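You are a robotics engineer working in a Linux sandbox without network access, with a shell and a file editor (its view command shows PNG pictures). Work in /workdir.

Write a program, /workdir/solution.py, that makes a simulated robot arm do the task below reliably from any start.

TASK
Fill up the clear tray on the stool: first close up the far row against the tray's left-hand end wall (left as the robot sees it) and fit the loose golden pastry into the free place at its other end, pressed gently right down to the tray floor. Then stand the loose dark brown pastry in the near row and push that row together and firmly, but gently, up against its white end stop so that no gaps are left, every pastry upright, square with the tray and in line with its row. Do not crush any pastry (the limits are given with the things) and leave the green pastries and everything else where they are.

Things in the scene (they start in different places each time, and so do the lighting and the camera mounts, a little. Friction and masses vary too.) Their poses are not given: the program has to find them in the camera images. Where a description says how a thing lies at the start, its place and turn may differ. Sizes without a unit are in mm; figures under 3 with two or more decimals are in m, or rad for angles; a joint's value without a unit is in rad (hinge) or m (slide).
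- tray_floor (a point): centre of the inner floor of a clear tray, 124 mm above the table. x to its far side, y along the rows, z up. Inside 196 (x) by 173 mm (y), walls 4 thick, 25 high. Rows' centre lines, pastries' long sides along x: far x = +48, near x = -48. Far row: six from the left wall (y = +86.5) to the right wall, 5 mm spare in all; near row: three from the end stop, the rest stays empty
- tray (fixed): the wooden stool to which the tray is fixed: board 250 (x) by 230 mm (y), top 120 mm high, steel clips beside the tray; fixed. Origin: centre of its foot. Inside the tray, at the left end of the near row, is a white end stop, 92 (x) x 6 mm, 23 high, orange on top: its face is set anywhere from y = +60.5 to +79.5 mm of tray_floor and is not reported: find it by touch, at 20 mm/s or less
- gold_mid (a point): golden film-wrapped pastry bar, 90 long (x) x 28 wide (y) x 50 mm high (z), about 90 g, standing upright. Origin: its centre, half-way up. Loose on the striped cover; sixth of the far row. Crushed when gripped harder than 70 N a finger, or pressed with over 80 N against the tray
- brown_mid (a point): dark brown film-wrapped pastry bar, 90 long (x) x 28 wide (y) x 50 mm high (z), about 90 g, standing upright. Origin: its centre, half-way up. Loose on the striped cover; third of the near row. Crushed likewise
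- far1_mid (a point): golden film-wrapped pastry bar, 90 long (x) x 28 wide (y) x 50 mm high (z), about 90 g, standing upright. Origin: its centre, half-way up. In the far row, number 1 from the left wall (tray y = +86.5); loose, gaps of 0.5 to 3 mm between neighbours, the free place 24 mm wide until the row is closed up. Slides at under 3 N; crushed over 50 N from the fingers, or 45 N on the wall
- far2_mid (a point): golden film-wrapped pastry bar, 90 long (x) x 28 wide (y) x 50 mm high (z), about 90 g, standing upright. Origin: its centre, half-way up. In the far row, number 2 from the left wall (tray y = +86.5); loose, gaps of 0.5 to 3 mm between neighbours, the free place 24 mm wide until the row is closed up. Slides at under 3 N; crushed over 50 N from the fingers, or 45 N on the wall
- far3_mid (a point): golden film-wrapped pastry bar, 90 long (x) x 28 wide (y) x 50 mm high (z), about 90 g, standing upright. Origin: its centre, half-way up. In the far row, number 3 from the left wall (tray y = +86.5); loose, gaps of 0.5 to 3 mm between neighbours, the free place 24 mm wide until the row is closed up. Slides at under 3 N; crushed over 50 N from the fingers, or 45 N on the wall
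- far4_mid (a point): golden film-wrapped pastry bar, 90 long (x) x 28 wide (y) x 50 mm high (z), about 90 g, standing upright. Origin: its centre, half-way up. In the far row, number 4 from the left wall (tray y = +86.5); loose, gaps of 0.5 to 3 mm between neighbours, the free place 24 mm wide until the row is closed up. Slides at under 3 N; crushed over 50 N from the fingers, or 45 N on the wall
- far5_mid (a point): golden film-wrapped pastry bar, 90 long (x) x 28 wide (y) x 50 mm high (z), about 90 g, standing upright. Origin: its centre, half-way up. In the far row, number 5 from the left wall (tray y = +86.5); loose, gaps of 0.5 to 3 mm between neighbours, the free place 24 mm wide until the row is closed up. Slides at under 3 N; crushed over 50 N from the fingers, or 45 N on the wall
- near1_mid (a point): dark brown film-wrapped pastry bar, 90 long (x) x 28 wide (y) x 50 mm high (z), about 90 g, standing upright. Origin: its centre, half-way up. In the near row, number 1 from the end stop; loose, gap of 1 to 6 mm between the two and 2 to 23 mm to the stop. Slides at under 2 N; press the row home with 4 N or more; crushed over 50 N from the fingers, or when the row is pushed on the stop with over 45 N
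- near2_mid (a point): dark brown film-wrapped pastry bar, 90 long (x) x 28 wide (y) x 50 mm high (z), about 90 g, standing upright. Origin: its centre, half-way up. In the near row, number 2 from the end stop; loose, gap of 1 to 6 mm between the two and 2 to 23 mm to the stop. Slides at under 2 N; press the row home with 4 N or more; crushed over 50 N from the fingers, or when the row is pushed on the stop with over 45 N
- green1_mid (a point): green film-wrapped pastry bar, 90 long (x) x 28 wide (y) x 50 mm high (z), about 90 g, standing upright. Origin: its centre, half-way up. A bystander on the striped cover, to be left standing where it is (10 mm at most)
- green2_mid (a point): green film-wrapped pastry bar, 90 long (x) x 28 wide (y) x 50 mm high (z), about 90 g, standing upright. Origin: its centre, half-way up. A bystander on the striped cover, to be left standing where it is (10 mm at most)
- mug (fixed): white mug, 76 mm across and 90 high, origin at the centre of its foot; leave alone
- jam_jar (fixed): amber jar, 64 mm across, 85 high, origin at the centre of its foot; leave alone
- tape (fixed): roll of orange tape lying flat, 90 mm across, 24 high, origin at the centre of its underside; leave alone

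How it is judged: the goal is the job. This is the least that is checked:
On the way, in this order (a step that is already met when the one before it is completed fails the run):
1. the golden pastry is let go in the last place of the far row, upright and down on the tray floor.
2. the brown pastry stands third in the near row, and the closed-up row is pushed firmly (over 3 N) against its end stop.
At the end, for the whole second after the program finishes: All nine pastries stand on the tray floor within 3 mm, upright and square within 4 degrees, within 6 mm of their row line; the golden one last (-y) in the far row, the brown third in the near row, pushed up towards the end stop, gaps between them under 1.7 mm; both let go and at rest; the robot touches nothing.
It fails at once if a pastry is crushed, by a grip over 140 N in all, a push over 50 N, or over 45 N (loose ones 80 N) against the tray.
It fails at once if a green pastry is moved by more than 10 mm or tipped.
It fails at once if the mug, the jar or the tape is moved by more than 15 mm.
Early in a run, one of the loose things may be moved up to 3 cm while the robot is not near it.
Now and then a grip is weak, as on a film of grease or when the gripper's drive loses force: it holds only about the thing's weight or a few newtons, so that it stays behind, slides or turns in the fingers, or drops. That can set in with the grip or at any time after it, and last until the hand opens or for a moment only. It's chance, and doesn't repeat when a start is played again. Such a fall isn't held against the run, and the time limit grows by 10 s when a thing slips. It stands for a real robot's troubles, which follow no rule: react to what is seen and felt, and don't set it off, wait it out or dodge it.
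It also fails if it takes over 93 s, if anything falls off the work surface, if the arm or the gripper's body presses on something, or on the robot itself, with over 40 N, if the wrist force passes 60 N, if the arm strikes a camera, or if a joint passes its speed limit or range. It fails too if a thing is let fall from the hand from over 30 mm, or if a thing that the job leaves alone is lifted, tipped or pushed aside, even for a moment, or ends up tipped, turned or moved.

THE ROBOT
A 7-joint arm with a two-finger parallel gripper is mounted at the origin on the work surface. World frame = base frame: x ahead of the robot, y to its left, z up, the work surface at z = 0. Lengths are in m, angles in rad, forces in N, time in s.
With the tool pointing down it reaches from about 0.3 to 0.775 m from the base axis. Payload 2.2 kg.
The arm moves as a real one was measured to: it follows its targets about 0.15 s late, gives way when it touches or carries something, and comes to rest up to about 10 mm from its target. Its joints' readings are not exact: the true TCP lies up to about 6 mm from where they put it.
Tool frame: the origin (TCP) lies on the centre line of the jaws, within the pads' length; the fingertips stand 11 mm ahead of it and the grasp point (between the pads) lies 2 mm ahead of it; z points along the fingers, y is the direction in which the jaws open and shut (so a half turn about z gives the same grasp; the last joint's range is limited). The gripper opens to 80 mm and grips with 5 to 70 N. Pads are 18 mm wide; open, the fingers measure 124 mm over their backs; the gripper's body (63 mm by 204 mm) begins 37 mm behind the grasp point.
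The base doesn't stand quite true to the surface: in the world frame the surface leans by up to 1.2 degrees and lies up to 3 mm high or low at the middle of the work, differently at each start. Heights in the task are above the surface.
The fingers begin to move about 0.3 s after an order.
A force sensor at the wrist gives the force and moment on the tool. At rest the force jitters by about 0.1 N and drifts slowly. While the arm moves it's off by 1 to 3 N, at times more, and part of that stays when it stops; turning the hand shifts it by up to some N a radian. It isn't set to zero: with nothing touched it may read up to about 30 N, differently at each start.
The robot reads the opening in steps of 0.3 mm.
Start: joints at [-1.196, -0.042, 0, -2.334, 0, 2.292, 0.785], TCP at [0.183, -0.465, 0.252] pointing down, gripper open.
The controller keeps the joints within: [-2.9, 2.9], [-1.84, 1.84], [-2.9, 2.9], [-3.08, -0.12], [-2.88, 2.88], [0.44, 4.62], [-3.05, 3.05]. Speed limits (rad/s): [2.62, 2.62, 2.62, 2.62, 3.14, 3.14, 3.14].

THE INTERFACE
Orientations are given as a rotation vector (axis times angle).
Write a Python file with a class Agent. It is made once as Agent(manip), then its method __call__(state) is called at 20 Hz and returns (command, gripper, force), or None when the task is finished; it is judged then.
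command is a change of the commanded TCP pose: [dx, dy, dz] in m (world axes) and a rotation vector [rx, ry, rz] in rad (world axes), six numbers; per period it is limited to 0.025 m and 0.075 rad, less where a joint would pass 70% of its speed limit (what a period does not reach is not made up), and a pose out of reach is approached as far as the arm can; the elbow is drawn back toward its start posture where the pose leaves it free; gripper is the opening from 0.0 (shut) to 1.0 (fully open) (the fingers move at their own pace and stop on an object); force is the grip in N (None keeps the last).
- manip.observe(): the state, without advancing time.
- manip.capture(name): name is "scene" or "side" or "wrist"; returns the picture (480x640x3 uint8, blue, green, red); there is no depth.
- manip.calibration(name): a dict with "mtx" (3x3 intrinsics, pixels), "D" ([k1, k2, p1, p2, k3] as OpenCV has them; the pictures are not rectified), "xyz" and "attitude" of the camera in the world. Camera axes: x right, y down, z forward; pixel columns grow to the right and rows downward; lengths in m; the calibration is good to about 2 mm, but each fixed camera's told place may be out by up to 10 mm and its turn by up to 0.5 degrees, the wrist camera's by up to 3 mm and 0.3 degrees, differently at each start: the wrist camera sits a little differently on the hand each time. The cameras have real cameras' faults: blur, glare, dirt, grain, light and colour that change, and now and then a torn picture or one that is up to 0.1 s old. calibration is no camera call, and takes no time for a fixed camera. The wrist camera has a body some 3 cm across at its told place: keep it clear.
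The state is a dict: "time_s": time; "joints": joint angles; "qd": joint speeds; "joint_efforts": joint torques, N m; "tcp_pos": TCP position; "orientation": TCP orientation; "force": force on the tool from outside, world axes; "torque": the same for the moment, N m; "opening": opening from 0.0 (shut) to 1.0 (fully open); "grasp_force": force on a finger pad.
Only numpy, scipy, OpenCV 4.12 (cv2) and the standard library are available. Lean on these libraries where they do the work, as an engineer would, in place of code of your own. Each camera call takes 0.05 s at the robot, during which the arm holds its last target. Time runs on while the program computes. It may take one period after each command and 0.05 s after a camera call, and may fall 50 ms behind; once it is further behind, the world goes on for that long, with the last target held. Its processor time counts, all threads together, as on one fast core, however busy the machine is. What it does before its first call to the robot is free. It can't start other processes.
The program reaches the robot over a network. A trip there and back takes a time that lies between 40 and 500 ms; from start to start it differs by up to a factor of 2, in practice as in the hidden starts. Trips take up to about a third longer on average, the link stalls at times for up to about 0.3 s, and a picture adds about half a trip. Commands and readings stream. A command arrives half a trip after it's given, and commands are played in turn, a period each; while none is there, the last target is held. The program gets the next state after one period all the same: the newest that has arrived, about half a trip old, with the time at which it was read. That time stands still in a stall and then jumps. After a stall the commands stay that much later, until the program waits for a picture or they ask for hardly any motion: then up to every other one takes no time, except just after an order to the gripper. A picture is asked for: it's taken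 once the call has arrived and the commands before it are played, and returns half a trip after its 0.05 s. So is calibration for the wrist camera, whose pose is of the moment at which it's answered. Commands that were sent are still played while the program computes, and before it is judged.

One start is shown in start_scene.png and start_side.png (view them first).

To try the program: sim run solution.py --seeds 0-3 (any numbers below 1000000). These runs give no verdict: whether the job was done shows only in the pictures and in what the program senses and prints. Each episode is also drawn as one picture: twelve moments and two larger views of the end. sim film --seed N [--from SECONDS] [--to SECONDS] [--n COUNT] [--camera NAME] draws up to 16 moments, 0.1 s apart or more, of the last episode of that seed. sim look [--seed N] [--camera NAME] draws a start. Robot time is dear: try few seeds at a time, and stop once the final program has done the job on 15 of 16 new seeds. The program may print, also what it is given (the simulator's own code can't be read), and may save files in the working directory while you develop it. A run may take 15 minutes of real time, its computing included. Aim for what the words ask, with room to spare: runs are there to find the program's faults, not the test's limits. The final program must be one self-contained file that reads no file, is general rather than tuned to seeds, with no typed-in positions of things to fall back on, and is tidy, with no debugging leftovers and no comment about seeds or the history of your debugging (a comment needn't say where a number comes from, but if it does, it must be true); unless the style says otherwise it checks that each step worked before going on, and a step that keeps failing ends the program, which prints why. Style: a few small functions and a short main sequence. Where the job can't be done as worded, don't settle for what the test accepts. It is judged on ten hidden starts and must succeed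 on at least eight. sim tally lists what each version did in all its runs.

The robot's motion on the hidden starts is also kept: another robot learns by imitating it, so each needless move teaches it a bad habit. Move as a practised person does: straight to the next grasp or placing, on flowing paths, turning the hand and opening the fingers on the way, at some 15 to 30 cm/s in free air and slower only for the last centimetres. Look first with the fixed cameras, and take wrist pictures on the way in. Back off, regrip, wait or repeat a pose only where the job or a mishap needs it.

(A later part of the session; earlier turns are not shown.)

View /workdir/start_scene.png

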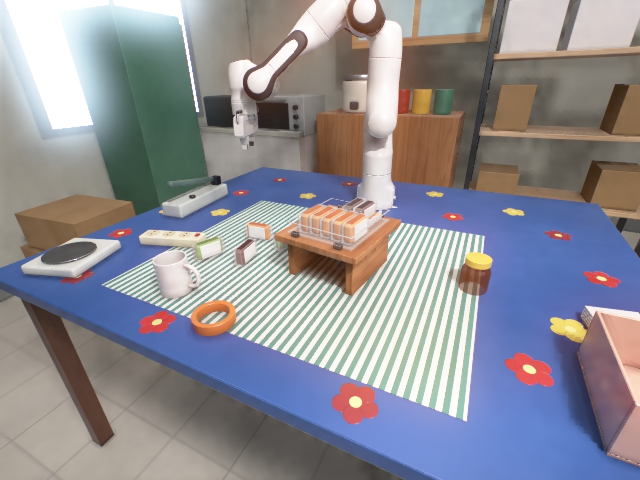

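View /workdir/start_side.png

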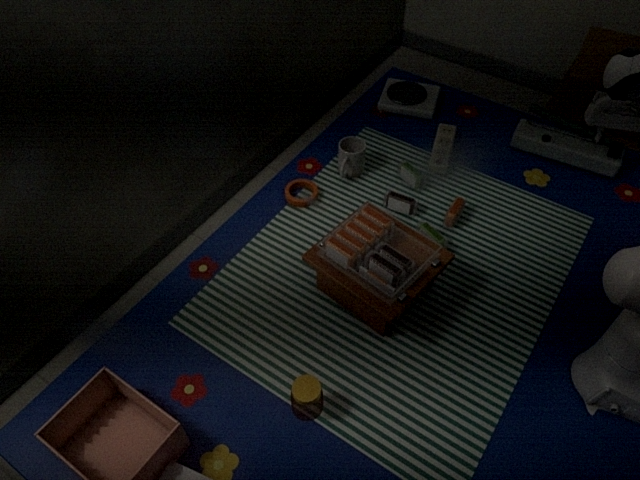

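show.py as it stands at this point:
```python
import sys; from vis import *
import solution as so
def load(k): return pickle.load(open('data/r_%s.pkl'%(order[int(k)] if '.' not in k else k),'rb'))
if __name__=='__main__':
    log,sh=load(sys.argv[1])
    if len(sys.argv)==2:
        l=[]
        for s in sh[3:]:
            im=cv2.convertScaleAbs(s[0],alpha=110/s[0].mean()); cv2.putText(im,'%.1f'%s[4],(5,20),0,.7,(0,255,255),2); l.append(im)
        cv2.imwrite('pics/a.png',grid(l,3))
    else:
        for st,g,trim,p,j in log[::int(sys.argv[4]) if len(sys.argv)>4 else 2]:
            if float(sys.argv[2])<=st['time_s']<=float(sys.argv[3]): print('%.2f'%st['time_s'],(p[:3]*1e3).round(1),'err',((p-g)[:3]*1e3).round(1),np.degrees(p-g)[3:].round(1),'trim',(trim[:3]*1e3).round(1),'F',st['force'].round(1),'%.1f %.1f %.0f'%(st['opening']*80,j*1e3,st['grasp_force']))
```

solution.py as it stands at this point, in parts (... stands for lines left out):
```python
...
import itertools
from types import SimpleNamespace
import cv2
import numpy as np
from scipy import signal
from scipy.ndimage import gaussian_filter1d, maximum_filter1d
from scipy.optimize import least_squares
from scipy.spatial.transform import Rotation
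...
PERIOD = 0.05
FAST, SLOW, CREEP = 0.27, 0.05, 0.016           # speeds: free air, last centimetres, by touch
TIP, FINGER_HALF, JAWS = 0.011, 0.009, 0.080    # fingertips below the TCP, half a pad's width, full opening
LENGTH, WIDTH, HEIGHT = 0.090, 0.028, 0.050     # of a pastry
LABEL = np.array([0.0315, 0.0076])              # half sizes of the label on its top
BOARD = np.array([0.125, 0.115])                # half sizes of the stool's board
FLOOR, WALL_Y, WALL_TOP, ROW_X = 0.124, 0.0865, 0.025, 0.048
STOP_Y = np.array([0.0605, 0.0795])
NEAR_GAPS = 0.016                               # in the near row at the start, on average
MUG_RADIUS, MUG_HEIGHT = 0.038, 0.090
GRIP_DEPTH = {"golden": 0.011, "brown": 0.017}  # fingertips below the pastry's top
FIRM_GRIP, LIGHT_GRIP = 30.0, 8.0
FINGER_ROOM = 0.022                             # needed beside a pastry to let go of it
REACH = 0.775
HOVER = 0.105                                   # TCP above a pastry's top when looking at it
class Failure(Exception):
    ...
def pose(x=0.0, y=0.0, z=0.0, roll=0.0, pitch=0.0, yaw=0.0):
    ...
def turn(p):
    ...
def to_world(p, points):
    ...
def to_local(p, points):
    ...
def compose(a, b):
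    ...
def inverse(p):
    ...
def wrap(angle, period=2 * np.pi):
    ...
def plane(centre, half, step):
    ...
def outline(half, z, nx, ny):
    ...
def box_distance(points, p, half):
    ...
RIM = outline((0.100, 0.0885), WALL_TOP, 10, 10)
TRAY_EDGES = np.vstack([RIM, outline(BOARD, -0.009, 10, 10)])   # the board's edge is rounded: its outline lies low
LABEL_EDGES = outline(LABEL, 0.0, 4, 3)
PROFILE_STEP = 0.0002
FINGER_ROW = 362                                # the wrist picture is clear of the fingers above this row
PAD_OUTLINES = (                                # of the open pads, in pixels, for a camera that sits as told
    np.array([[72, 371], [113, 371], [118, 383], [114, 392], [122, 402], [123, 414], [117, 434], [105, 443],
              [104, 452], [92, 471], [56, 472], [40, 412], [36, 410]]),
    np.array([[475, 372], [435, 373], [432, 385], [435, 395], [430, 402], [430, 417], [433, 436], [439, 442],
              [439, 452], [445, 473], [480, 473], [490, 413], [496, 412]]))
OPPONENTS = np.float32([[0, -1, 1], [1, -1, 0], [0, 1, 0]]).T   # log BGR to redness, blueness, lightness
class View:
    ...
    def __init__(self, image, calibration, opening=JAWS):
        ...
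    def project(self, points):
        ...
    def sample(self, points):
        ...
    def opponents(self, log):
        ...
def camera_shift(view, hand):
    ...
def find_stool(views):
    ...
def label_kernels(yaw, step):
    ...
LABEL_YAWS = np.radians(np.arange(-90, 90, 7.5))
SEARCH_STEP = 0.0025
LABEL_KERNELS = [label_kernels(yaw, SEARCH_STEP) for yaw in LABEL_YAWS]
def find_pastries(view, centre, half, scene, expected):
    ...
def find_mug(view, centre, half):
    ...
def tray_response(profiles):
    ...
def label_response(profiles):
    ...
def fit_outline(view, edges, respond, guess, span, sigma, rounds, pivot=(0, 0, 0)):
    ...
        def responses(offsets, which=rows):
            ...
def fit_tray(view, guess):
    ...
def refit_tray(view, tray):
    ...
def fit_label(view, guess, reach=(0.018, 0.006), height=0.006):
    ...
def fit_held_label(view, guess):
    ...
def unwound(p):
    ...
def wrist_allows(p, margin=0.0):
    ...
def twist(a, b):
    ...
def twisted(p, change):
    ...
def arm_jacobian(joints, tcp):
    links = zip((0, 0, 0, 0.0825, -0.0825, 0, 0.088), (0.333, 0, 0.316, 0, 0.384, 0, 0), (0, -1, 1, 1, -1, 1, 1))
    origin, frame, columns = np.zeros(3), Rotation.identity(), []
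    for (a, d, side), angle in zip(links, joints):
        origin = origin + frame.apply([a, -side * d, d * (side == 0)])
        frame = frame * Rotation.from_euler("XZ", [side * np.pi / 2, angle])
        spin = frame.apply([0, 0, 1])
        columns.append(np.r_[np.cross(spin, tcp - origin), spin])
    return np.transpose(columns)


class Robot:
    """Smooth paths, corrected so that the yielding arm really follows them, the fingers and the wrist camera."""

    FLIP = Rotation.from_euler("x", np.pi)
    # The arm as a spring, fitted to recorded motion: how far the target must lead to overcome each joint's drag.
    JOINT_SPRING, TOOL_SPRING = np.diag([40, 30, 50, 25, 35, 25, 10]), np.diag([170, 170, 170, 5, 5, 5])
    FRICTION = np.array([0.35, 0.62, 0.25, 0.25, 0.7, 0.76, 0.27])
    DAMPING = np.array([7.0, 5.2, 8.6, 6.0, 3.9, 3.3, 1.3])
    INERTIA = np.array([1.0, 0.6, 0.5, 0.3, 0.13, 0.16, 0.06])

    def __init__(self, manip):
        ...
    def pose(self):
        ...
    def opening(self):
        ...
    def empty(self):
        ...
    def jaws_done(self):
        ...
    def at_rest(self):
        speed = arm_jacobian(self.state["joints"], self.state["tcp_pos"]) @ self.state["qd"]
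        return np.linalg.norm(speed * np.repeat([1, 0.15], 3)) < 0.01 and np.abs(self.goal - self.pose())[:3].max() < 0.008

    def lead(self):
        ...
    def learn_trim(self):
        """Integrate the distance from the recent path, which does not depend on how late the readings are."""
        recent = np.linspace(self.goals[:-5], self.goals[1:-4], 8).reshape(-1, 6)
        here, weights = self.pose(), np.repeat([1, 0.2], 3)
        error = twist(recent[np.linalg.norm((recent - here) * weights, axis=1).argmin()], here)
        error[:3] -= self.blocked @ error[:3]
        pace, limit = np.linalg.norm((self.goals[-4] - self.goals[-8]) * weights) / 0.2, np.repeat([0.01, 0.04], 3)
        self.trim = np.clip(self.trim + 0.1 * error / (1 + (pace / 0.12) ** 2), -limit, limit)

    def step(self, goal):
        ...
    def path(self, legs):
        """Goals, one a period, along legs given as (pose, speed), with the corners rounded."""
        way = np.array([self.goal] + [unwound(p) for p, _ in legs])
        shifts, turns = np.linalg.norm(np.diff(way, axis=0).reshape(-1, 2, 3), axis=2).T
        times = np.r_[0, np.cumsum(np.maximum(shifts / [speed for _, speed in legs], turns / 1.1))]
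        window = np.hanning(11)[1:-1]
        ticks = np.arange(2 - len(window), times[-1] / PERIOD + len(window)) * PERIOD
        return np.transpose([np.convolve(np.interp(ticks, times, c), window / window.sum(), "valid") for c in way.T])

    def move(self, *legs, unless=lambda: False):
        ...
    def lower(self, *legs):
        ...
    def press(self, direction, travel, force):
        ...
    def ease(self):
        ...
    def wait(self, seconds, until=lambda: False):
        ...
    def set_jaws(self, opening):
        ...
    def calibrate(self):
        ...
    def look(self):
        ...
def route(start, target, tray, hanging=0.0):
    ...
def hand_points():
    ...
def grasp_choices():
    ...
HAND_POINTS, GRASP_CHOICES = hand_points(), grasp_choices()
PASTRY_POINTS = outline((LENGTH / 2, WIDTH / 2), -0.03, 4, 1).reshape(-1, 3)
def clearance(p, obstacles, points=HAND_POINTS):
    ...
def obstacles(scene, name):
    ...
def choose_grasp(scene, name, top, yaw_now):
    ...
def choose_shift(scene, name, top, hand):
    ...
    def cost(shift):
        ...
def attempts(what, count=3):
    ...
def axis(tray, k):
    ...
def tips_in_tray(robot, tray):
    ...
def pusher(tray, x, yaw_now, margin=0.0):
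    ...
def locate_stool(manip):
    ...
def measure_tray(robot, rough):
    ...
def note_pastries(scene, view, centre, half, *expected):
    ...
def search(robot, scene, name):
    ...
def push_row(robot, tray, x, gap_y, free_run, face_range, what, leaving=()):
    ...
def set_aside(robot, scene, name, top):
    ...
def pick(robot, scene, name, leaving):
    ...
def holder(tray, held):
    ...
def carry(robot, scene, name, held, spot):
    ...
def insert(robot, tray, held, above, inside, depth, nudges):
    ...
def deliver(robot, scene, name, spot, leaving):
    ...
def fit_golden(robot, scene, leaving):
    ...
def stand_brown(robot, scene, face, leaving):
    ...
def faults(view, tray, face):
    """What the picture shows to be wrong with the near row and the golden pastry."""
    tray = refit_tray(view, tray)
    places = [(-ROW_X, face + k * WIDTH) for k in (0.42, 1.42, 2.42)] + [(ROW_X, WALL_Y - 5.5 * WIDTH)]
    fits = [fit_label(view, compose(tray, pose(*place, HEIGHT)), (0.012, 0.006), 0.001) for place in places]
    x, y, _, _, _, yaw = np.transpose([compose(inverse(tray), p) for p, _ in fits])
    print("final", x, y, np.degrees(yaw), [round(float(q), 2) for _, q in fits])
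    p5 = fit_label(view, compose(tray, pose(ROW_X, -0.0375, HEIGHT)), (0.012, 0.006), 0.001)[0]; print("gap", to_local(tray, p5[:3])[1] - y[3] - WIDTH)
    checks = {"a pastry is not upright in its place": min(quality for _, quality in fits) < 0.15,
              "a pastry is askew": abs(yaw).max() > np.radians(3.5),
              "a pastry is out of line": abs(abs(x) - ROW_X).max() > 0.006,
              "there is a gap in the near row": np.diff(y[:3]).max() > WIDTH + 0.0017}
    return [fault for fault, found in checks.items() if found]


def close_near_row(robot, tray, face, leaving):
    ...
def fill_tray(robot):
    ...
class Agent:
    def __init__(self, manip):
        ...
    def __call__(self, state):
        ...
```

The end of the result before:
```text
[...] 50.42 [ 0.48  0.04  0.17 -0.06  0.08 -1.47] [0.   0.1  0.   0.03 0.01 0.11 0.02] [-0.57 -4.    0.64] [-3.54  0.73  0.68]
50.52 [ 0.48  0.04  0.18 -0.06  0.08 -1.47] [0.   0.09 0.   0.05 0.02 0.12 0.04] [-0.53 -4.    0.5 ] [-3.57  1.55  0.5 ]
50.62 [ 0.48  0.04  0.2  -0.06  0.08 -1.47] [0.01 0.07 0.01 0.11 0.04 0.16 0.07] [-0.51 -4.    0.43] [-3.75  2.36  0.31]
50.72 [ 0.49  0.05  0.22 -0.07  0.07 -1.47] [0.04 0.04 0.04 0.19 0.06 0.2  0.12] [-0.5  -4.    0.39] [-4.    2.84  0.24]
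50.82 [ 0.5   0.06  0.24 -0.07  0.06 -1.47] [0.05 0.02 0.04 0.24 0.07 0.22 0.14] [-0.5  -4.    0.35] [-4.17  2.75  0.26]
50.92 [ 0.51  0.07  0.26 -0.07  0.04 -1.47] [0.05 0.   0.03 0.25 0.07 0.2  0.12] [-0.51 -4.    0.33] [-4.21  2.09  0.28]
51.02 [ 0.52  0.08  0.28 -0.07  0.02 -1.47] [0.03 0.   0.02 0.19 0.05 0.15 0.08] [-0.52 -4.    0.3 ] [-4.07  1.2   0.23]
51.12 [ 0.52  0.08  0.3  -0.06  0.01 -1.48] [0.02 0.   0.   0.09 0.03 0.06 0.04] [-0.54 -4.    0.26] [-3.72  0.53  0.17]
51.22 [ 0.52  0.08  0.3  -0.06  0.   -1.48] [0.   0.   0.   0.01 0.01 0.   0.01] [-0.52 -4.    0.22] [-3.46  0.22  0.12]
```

```bash
cd /workdir && sim film --seed 117 --from 31.6 --to 37.1 --n 12 --camera wrist; python3 - <<'E'
from show import *
np.set_printoptions(precision=3)
log,sh=load('1.2308'); T=np.array([l[0]['time_s'] for l in log]); a=log[np.abs(T-34.74).argmin()][0]
for t in np.arange(34.79,35.1,.05):
    b=log[np.abs(T-t).argmin()][0]; print(b['time_s'],b['tcp_pos'],b['force']-a['force'],b['torque']-a['torque'],b['grasp_force'])
E
```

```text
picture: /workdir/pics/part_4_117.png
34.7917 [0.547 0.15  0.163] [-0.247 -0.038  0.533] [-0.001  0.013  0.   ] 0.0
34.8417 [0.547 0.15  0.16 ] [-0.019 -0.174  0.497] [-0.007  0.007 -0.003] 0.031451729646505555
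34.8917 [0.548 0.15  0.159] [-2.875 -2.545  8.35 ] [-0.396  0.169 -0.098] 3.6134177797066513
34.9417 [0.548 0.15  0.159] [-0.944 -2.055  4.921] [-0.234  0.085 -0.038] 1.734130111435661
34.9917 [0.548 0.151 0.159] [-0.851 -2.055  4.18 ] [-0.257  0.071 -0.044] 1.1955264810057997
35.0417 [0.548 0.151 0.159] [-0.361 -1.293  1.143] [-0.155  0.063 -0.018] 0.4380413861508714
35.0917 [0.547 0.153 0.159] [ 0.137 -0.271  0.457] [-0.02   0.009  0.002] 0.0028849817442733183
```

View /workdir/pics/part_4_117.png

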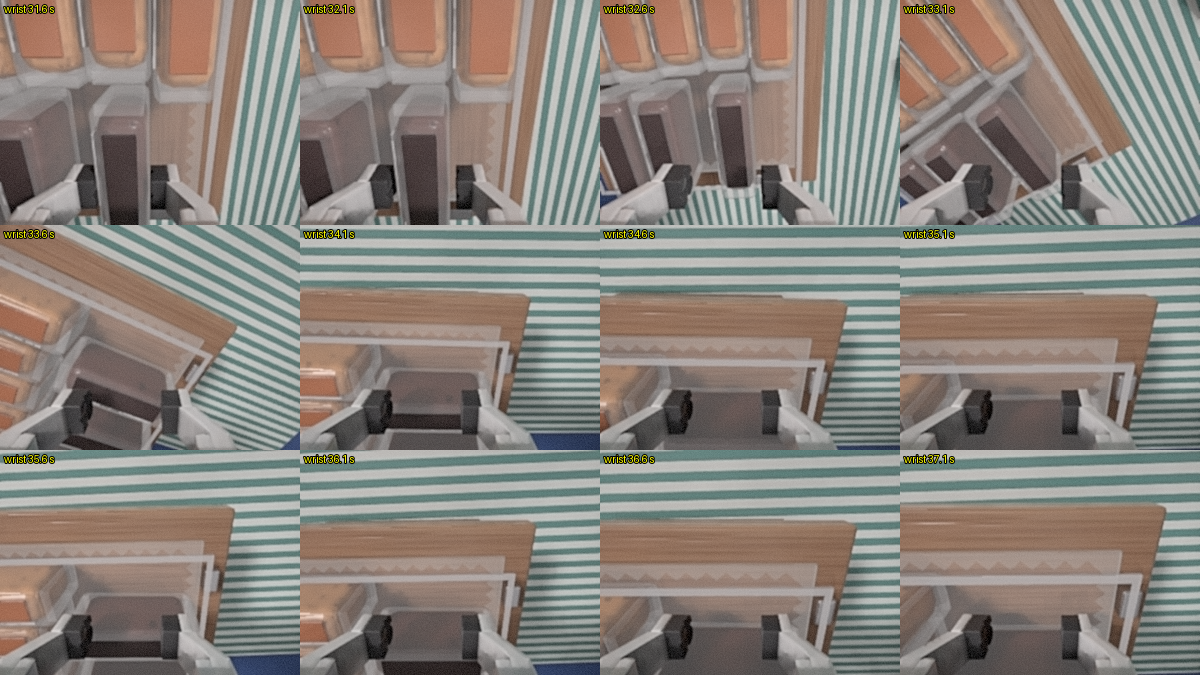

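```bash
cd /workdir && cat > ed.py <<'E'
import re
s=open('solution.py').read()
def rep(a,b):
    global s
    assert s.count(a)==1,a
    s=s.replace(a,b)
rep('''        shifts, turns = np.linalg.norm(np.diff(way, axis=0).reshape(-1, 2, 3), axis=2).T
''','''        changes = np.diff(way, axis=0) * [1, 1, 1, 2, 2, 1]     # tilting takes faster joints than turning does
        shifts, turns = np.linalg.norm(changes.reshape(-1, 2, 3), axis=2).T
''')
rep("np.repeat([0.01, 0.04], 3)","np.repeat([0.01, 0.1], 3)")
rep('''        return np.linalg.norm(speed * np.repeat([1, 0.15], 3)) < 0.01 and np.abs(self.goal - self.pose())[:3].max() < 0.008
''','''        error = twist(self.goal, self.pose())
        return np.linalg.norm(speed * self.LEVER) < 0.01 and np.abs(error * self.LEVER).max() < 0.008
''')
rep('''    FLIP = Rotation.from_euler("x", np.pi)
''','''    FLIP = Rotation.from_euler("x", np.pi)
    LEVER = np.repeat([1, 0.15], 3)             # weighs angles against lengths
''')
rep("here, weights = self.pose(), np.repeat([1, 0.2], 3)","here = self.pose()")
rep("(recent - here) * weights","(recent - here) * self.LEVER")
rep("self.goals[-8]) * weights)","self.goals[-8]) * self.LEVER)")
rep("            print(\"gap\"","") if False else None
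s=re.sub(r'\n *print\("(refit|tray|down|pushed|aside|label|grasp|held|in hand|inserted|DROPPED|top|snug|stood|final)".*','',s)
s=re.sub(r'\n *p5 = .*','',s)
s=re.sub(r'\n *print\(\[\(n, p.*','',s)
open('solution.py','w').write(s)
E
python3 ed.py; sed -n '/^# -* grasps/,$p' solution.py; sed -n 1,40p solution.py
```

```text
# ---------------------------------------------------------------- grasps

def hand_points():
    """Points on the underside of the hand: fingertips opened for a grasp, body and camera."""
    tips = [outline((FINGER_HALF, 0.0075), -TIP, 1, 1).reshape(-1, 3) + [0, y, 0] for y in (-0.0275, 0.0275)]
    body = [outline((0.0315, y), 0.035, 3, 8).reshape(-1, 3) for y in (0.102, 0.08, 0.06, 0.04)]
    return np.vstack([*tips, *body, outline((0.02, 0.02), 0.06, 1, 1).reshape(-1, 3) + [0.074, -0.014, 0]])


def grasp_choices():
    """Places of the fingertips on a pastry's top, the plainest first: off-centre or leaning only where needed."""
    choices = itertools.product((0, 0.012, -0.012, 0.024, -0.024), (0, 0.09, 0.18, 0.3, 0.42, 0.52, 0.62), (1, -1))
    return sorted(((abs(x) / 0.012 + roll / 0.06, pose(x, z=-0.012 * roll, roll=side * roll))
                   for x, roll, side in choices if roll or side > 0), key=lambda choice: choice[0])


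HAND_POINTS, GRASP_CHOICES = hand_points(), grasp_choices()
PASTRY_POINTS = outline((LENGTH / 2, WIDTH / 2), -0.03, 4, 1).reshape(-1, 3)


def clearance(p, obstacles, points=HAND_POINTS):
    """The least room between a body's points and obstacles given as (pose, half sizes, corner radius, top)."""
    points = to_world(p, points)
    return min(np.maximum(box_distance(points, box, half) - radius, points[:, 2] - top).min()
               for box, half, radius, top in obstacles)


def obstacles(scene, name):
    """The table and everything on it but the named pastry."""
    tray = scene.tray
    boxes = [(tray, (2, 2), 0, 0.005), (tray, BOARD, 0, tray[2] - 0.004), (tray, (0.102, 0.092), 0, tray[2] + HEIGHT)]
    boxes += [(p, (LENGTH / 2, WIDTH / 2), 0, p[2]) for other, p in scene.pastries if other != name]
    return boxes + ([] if scene.mug is None else [(scene.mug, (0, 0), MUG_RADIUS + 0.003, scene.mug[2])])


def choose_grasp(scene, name, top, yaw_now):
    """The plainest grasp with room for the hand, or else the one with most room."""
    best, least, boxes = None, np.inf, obstacles(scene, name)
    for awkward, choice in GRASP_CHOICES:
        if awkward + abs(yaw_now - scene.tray[5]) >= least:
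            break
        tips = compose(top, choice - pose(z=GRIP_DEPTH[name]))
        for half_turn in (0, np.pi):
            hand = unwound(compose(tips, pose(z=TIP, yaw=half_turn)))
            turning = 1.2 * abs(hand[5] - yaw_now) + abs(hand[5] - scene.tray[5])
            cost = awkward + turning + 2000 * max(0, 0.005 - clearance(hand, boxes))
            if wrist_allows(hand) and cost < least:
                best, least = hand, cost
    return best


def choose_shift(scene, name, top, hand):
    """The shortest clear way along the table that takes a pastry to where it can be gripped squarely."""
    boxes = obstacles(scene, name)

    def cost(shift):
        rooms = [clearance(top + k * shift, boxes, PASTRY_POINTS) - 0.012 for k in (0.5, 1)]
        rooms += [clearance(hand + k * shift, boxes) for k in (0.5, 1)]
        square = clearance(pose(*top[:3], yaw=hand[5]) + shift, boxes) - 0.012
        return np.linalg.norm(shift) - 20 * min(0, *rooms) - 5 * min(0, square)

    return min((pose(r * np.cos(a), r * np.sin(a)) for r in (0.02, 0.045, 0.07) for a in np.arange(12) * np.pi / 6), key=cost)


# ---------------------------------------------------------------- the job

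def attempts(what, count=3):
    """Count the tries at a step; running out of them ends the program."""
    yield from range(count)
    raise Failure(f"could not {what}")


def axis(tray, k):
    return turn(tray).as_matrix()[:, k]


def tips_in_tray(robot, tray):
    return to_local(tray, to_world(robot.pose(), np.array([0, 0, -TIP])))


def pusher(tray, x, yaw_now, margin=0.0):
    """Hand poses for pushing a row, as a function of the fingertips' y and z in the tray.

    The fingers stand side by side along the pastry and lean back, so that their tips touch it, low down.
    """
    sides = [compose(pose(roll=0.09), pose(yaw=yaw)) for yaw in (-np.pi / 2, np.pi / 2)]
    side = min((s for s in sides if wrist_allows(compose(tray, s + pose(x, -x)), margin)),
               key=lambda s: abs(tray[5] + s[5] - yaw_now))
    return lambda y, z: compose(compose(tray, side + pose(x, y, z)), pose(z=TIP))


def locate_stool(manip):
    for _ in attempts("find the stool"):
        tray = find_stool([View(manip.capture(name), manip.calibration(name)) for name in ("scene", "side")])
        if tray is not None:
            return tray


def measure_tray(robot, rough):
    """Go over the tray; return its exact pose and the y of the near row's free face."""
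    robot.jaws = 0.04
    yaw = pusher(rough, ROW_X, robot.goal[5], margin=0.08)(0, 0)[5]
    yield from robot.move((pose(*to_world(rough, np.array([0.028, -0.045, 0.16])), yaw=yaw), FAST))
    for _ in attempts("make out the tray"):
        view = yield from robot.look()
        tray, quality = fit_tray(view, rough)
        second = STOP_Y.mean() - NEAR_GAPS - 1.5 * WIDTH
        near, plainness = fit_label(view, compose(tray, pose(-ROW_X, second, HEIGHT)), (0.006, 0.009), 0.001)
        if quality > 0.3 and plainness > 0.15:
            return tray, to_local(tray, near[:3])[1] - WIDTH / 2


def note_pastries(scene, view, centre, half, *expected):
    """Bring the list of pastries on the cover up to date from a picture; the expected ones are looked for afresh."""
    found = find_pastries(view, centre, half, scene, expected)
    scene.pastries = found + [(name, p) for name, p in scene.pastries
                              if name not in expected and all(np.linalg.norm((p - q)[:2]) > 0.05 for _, q in found)]


def search(robot, scene, name):
    """Look for a pastry that is not where it was thought to be: from higher up, then all over the cover."""
    robot.jaws = JAWS
    for spot in (robot.goal[:2], (0.45, -0.15), (0.62, -0.2)):
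        yield from robot.move(*route(robot.goal, pose(*spot, 0.32, yaw=robot.goal[5]), scene.tray))
        note_pastries(scene, (yield from robot.look()), spot, (0.25, 0.25), name)
        if name in dict(scene.pastries):
            return
    raise Failure(f"could not find the {name} pastry standing on the cover")


def push_row(robot, tray, x, gap_y, free_run, face_range, what, leaving=()):
    """Put the fingertips down at gap_y and push the row home, briskly over its free run and then by touch.

    Returns the y of the row's free face and the legs that lead out of the tray.
    """
    at, robot.jaws = pusher(tray, x, robot.goal[5]), 0.04
    for _ in attempts(what):
        down = yield from robot.lower(*leaving, (at(gap_y - 0.003, 0.066), 0.2), (at(gap_y - 0.003, 0.042), 0.06),
                                      (at(gap_y, 0.032), SLOW), (at(gap_y, 0.012), SLOW), (at(gap_y + free_run, 0.012), 0.04))
        _, y, z = tips_in_tray(robot, tray)
        if not down:
            gap_y += -0.003 if z > (HEIGHT + WALL_TOP) / 2 else 0.003
            leaving = [(at(y, 0.06), 0.1)]
            continue
        felt = yield from robot.press(axis(tray, 1), face_range[1] - y, 8)
        yield from robot.wait(0.2)
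        y = tips_in_tray(robot, tray)[1]
        robot.ease()
        leaving = [(at(y - 0.007, 0.013), 0.022), (at(y - 0.008, 0.06), 0.12)]
        if felt and y + FINGER_HALF > face_range[0] - 0.003:
            return y + FINGER_HALF, leaving


def set_aside(robot, scene, name, top):
    """Move a pastry that is gripped askew to where there is room to grip it squarely."""
    start, shift = robot.goal, choose_shift(scene, name, top, robot.goal)
    yield from robot.move((start + pose(z=0.006), SLOW), (start + shift + pose(z=0.006), 0.12), (start + shift, SLOW))
    scene.pastries = [(other, top + shift if other == name else p) for other, p in scene.pastries]


def pick(robot, scene, name, leaving):
    """Go to a pastry, by the given legs first, and grip it squarely; return its pose in the hand."""
    for attempt in attempts(f"grip the {name} pastry", 5):
        if name not in dict(scene.pastries):
            yield from robot.move(*leaving)
            yield from search(robot, scene, name)
            leaving = []
        top = dict(scene.pastries)[name]
        start = leaving[-1][0] if leaving else robot.goal
        grasp = choose_grasp(scene, name, top, start[5])
        over = pose(*grasp[:2], top[2] + HOVER + 0.015 * attempt, yaw=grasp[5])
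        robot.jaws = 0.04
        yield from robot.move(*leaving, *route(start, over, scene.tray))
        leaving = []
        view = yield from robot.look()
        note_pastries(scene, view, top, (0.11, 0.11), name)
        if name not in dict(scene.pastries):
            continue
        top, quality = fit_label(view, dict(scene.pastries)[name])
        if quality < 0.3:
            continue
        grasp = choose_grasp(scene, name, top, over[5])
        robot.jaws, robot.grip = 0.04 + 0.025 * abs(grasp[3]), FIRM_GRIP
        backed = [compose(grasp, pose(z=z)) for z in (0.06, 0.028)]
        down = yield from robot.lower((backed[0], 0.2), (backed[1], 0.15), (grasp, SLOW))
        if down or robot.pose()[2] < grasp[2] + 0.003:
            yield from robot.set_jaws(0.0)
            held = compose(inverse(robot.pose()), top)
            if robot.opening() > WIDTH + 0.0005:
                yield from set_aside(robot, scene, name, top)
            elif not robot.empty():
                return pose(held[0], 0, held[2])
        yield from robot.set_jaws(0.04 + 0.025 * abs(grasp[3]))
        leaving = [(compose(robot.goal, pose(z=0.04)), 0.12)]


def holder(tray, held):
    """Hand poses as a function of where in the tray the middle of the held pastry's base is to be."""
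    return lambda x, y, z: compose(compose(tray, pose(x, y, z + HEIGHT)), inverse(held))


def carry(robot, scene, name, held, spot):
    """Take the pastry to just above a spot in the tray; return how it now lies in the hand, None if it has dropped."""
    legs = route(robot.goal, holder(scene.tray, held)(*spot, 0.066), scene.tray, HEIGHT - 0.005)
    if not (yield from robot.move(*legs, unless=robot.empty)):
        return None
    view = yield from robot.look()
    if robot.empty():       # it has dropped straight into its place, if the checks that follow bear that out
        return held
    if name == "golden":
        scene.tray = refit_tray(view, scene.tray)
    view.opening = JAWS     # the held pastry hides the fingers, not they it
    seen, quality = fit_held_label(view, compose(robot.pose(), held))
    x, _, z, _, pitch, _ = seen = compose(inverse(robot.pose()), seen)
    if quality < 0.3:
        return held
    x = x if abs(x - held[0]) > 0.006 else (x + held[0]) / 2    # unless it has slid, both looks count
    return pose(x + 0.002, 0, z, pitch=pitch * (abs(pitch) > 0.05))     # the label is seen about 2 mm short


def insert(robot, tray, held, above, inside, depth, nudges):
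    """Lower the pastry past its neighbours at one spot and past the wall at another, nudged aside if it lands on them."""
    at, above, inside = holder(tray, held), np.array(above), np.array(inside)
    legs, robot.grip = [(at(*above, 0.046), SLOW), (at(*inside, 0.035), 0.04)], LIGHT_GRIP
    for _ in attempts("lower the pastry into its row", 4):
        if robot.empty():
            return
        down = yield from robot.lower(*legs, (at(*inside, depth), SLOW))
        x, y, z = to_local(tray, compose(robot.pose(), held)[:3]) - [0, 0, HEIGHT]
        if down or robot.empty() or z < max(depth + 0.003, 0.017):
            return
        on_row = z > (HEIGHT + WALL_TOP) / 2
        above, inside = (above + nudges[0], inside) if on_row else (above, inside + nudges[1])
        yield from robot.move((at(x, y, z + 0.007), SLOW), (at(*(above if on_row else inside), z + 0.007), CREEP))
        yield from robot.wait(0.4)
        legs = [(at(*above, 0.046), SLOW), (at(*inside, 0.035), 0.04)] if on_row else []


def deliver(robot, scene, name, spot, leaving):
    """Fetch a pastry to above its spot in the tray, again if it slips on the way; return its pose in the hand."""
    for _ in attempts(f"bring the {name} pastry to the tray"):
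        held = yield from pick(robot, scene, name, leaving)
        held = yield from carry(robot, scene, name, held, spot)
        scene.pastries = [(other, p) for other, p in scene.pastries     # it may have stayed behind
                          if other != name or np.linalg.norm((p - robot.pose())[:2]) < 0.05]
        if held is not None:
            return held
        leaving = []


def fit_golden(robot, scene, leaving):
    """The fingers cannot follow the pastry into its place: it is let go just short of the floor and pressed down."""
    x, y = ROW_X, WALL_Y - 5.5 * WIDTH
    held = yield from deliver(robot, scene, "golden", (x, y - 0.0005), leaving)
    tray = scene.tray
    yield from insert(robot, tray, held, (x, y - 0.0005), (x, y + 0.0007), held[2] + TIP + 0.004, ((0, -0.002), (-0.001, 0.0015)))
    yield from robot.set_jaws(0.034)
    for attempt in attempts("press the golden pastry down to the tray floor", 4):
        robot.jaws = 0.0
        yield from robot.move((holder(tray, pose(z=-TIP))(x, y - 0.004, tips_in_tray(robot, tray)[2] - HEIGHT), SLOW))
        yield from robot.wait(0.8, robot.jaws_done)
        if not robot.empty():       # it has stuck high up, between the fingers
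            yield from robot.set_jaws(0.04)
            yield from robot.move((robot.goal + pose(z=0.024), 0.1))
            continue
        felt = yield from robot.press(-axis(tray, 2), tips_in_tray(robot, tray)[2] - HEIGHT + 0.006, 3 + 5 * attempt)
        if felt and abs(tips_in_tray(robot, tray)[2] - HEIGHT) < 0.004:
            felt = yield from robot.press(axis(tray, 1), 0.004, 5)      # snug it up to its neighbour
            robot.ease()
            return [(robot.goal + pose(z=0.025), 0.12)]
        robot.ease()


def stand_brown(robot, scene, face, leaving):
    """Stand the brown pastry in the near row, a finger's thickness from its neighbour; return its free face's y."""
    tray, x, y = scene.tray, -ROW_X - 0.001, face - FINGER_ROOM - WIDTH / 2
    held = yield from deliver(robot, scene, "brown", (x - 0.001, y), leaving)
    yield from insert(robot, tray, held, (x - 0.001, y), (x, y), 0.004, ((-0.003, -0.002), (0.003, 0)))
    if not robot.empty():
        felt = yield from robot.press(-axis(tray, 2), 0.01, 2.5)
        robot.ease()
        yield from robot.set_jaws(0.034)
    return y - WIDTH / 2, [(robot.goal + pose(z=0.035), 0.12)]


def faults(view, tray, face):
    """What the picture shows to be wrong with the near row and the golden pastry."""
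    tray = refit_tray(view, tray)
    places = [(-ROW_X, face + k * WIDTH) for k in (0.42, 1.42, 2.42)] + [(ROW_X, WALL_Y - 5.5 * WIDTH)]
    fits = [fit_label(view, compose(tray, pose(*place, HEIGHT)), (0.012, 0.006), 0.001) for place in places]
    x, y, _, _, _, yaw = np.transpose([compose(inverse(tray), p) for p, _ in fits])
    checks = {"a pastry is not upright in its place": min(quality for _, quality in fits) < 0.15,
              "a pastry is askew": abs(yaw).max() > np.radians(3.5),
              "a pastry is out of line": abs(abs(x) - ROW_X).max() > 0.006,
              "there is a gap in the near row": np.diff(y[:3]).max() > WIDTH + 0.0017}
    return [fault for fault, found in checks.items() if found]


def close_near_row(robot, tray, face, leaving):
    """Push the near row against its stop, then see from above that all is as it should be."""
    for attempt in range(2):
        gap_y = max(face - FINGER_HALF - 0.005, -WALL_Y + 0.012)
        face, leaving = yield from push_row(robot, tray, -ROW_X, gap_y, 0 if attempt else FINGER_ROOM,
                                            STOP_Y - 3 * WIDTH, "push the near row home", leaving)
        yaw = robot.goal[5]
        above = to_world(tray, np.array([0.0, 0.012 * np.sin(tray[5] - yaw), 0.175]))
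        yield from robot.move(*leaving, (pose(*above, yaw=yaw), FAST))
        wrong = faults((yield from robot.look()), tray, face)
        if not wrong:
            return
        leaving = []
    raise Failure(" and ".join(wrong))


def fill_tray(robot):
    rough = locate_stool(robot.manip)
    robot.calibrate()
    yield from robot.move((pose(0.56, -0.33, 0.37, yaw=-1.45), FAST))
    survey = yield from robot.look()
    tray, near_face = yield from measure_tray(robot, rough)

    closed = WALL_Y - 5 * WIDTH
    _, leaving = yield from push_row(robot, tray, ROW_X, -WALL_Y + 0.013, 0, (closed, closed), "close up the far row")
    scene = SimpleNamespace(tray=tray, pastries=[], mug=find_mug(survey, (0.6, -0.23), (0.28, 0.26)))
    note_pastries(scene, survey, (0.53, -0.23), (0.25, 0.27), "golden", "brown")
    leaving = yield from fit_golden(robot, scene, leaving)
    face, leaving = yield from stand_brown(robot, scene, near_face, leaving)
    yield from close_near_row(robot, scene.tray, face, leaving)


class Agent:
    def __init__(self, manip):
        self.robot = Robot(manip)
        self.job = fill_tray(self.robot)

    def __call__(self, state):
        self.robot.state = state
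        try:
            return next(self.job, None)
        except Failure as failure:
            print(f"Stopped: {failure}.")
            return None
"""Fill the pastry tray: close up the far row, fit the golden bar, then add the brown bar and push its row home.

A pose is [x, y, z, roll, pitch, yaw]. The hand's pose is that of the tool frame turned so that z points up,
a pastry's is that of the label on its top, and the tray's is that of the centre of its floor.
Everything that moves the robot is a generator which yields one command per period.
"""
import itertools
from types import SimpleNamespace

import cv2
import numpy as np
from scipy import signal
from scipy.ndimage import gaussian_filter1d, maximum_filter1d
from scipy.optimize import least_squares
from scipy.spatial.transform import Rotation

cv2.setNumThreads(1)

PERIOD = 0.05
FAST, SLOW, CREEP = 0.27, 0.05, 0.016           # speeds: free air, last centimetres, by touch
TIP, FINGER_HALF, JAWS = 0.011, 0.009, 0.080    # fingertips below the TCP, half a pad's width, full opening
LENGTH, WIDTH, HEIGHT = 0.090, 0.028, 0.050     # of a pastry
LABEL = np.array([0.0315, 0.0076])              # half sizes of the label on its top
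BOARD = np.array([0.125, 0.115])                # half sizes of the stool's board
FLOOR, WALL_Y, WALL_TOP, ROW_X = 0.124, 0.0865, 0.025, 0.048
STOP_Y = np.array([0.0605, 0.0795])
NEAR_GAPS = 0.016                               # in the near row at the start, on average
MUG_RADIUS, MUG_HEIGHT = 0.038, 0.090
GRIP_DEPTH = {"golden": 0.011, "brown": 0.017}  # fingertips below the pastry's top
FIRM_GRIP, LIGHT_GRIP = 30.0, 8.0
FINGER_ROOM = 0.022                             # needed beside a pastry to let go of it
REACH = 0.775
HOVER = 0.105                                   # TCP above a pastry's top when looking at it


class Failure(Exception):
    """A step that could not be made to work."""


# ---------------------------------------------------------------- geometry
```

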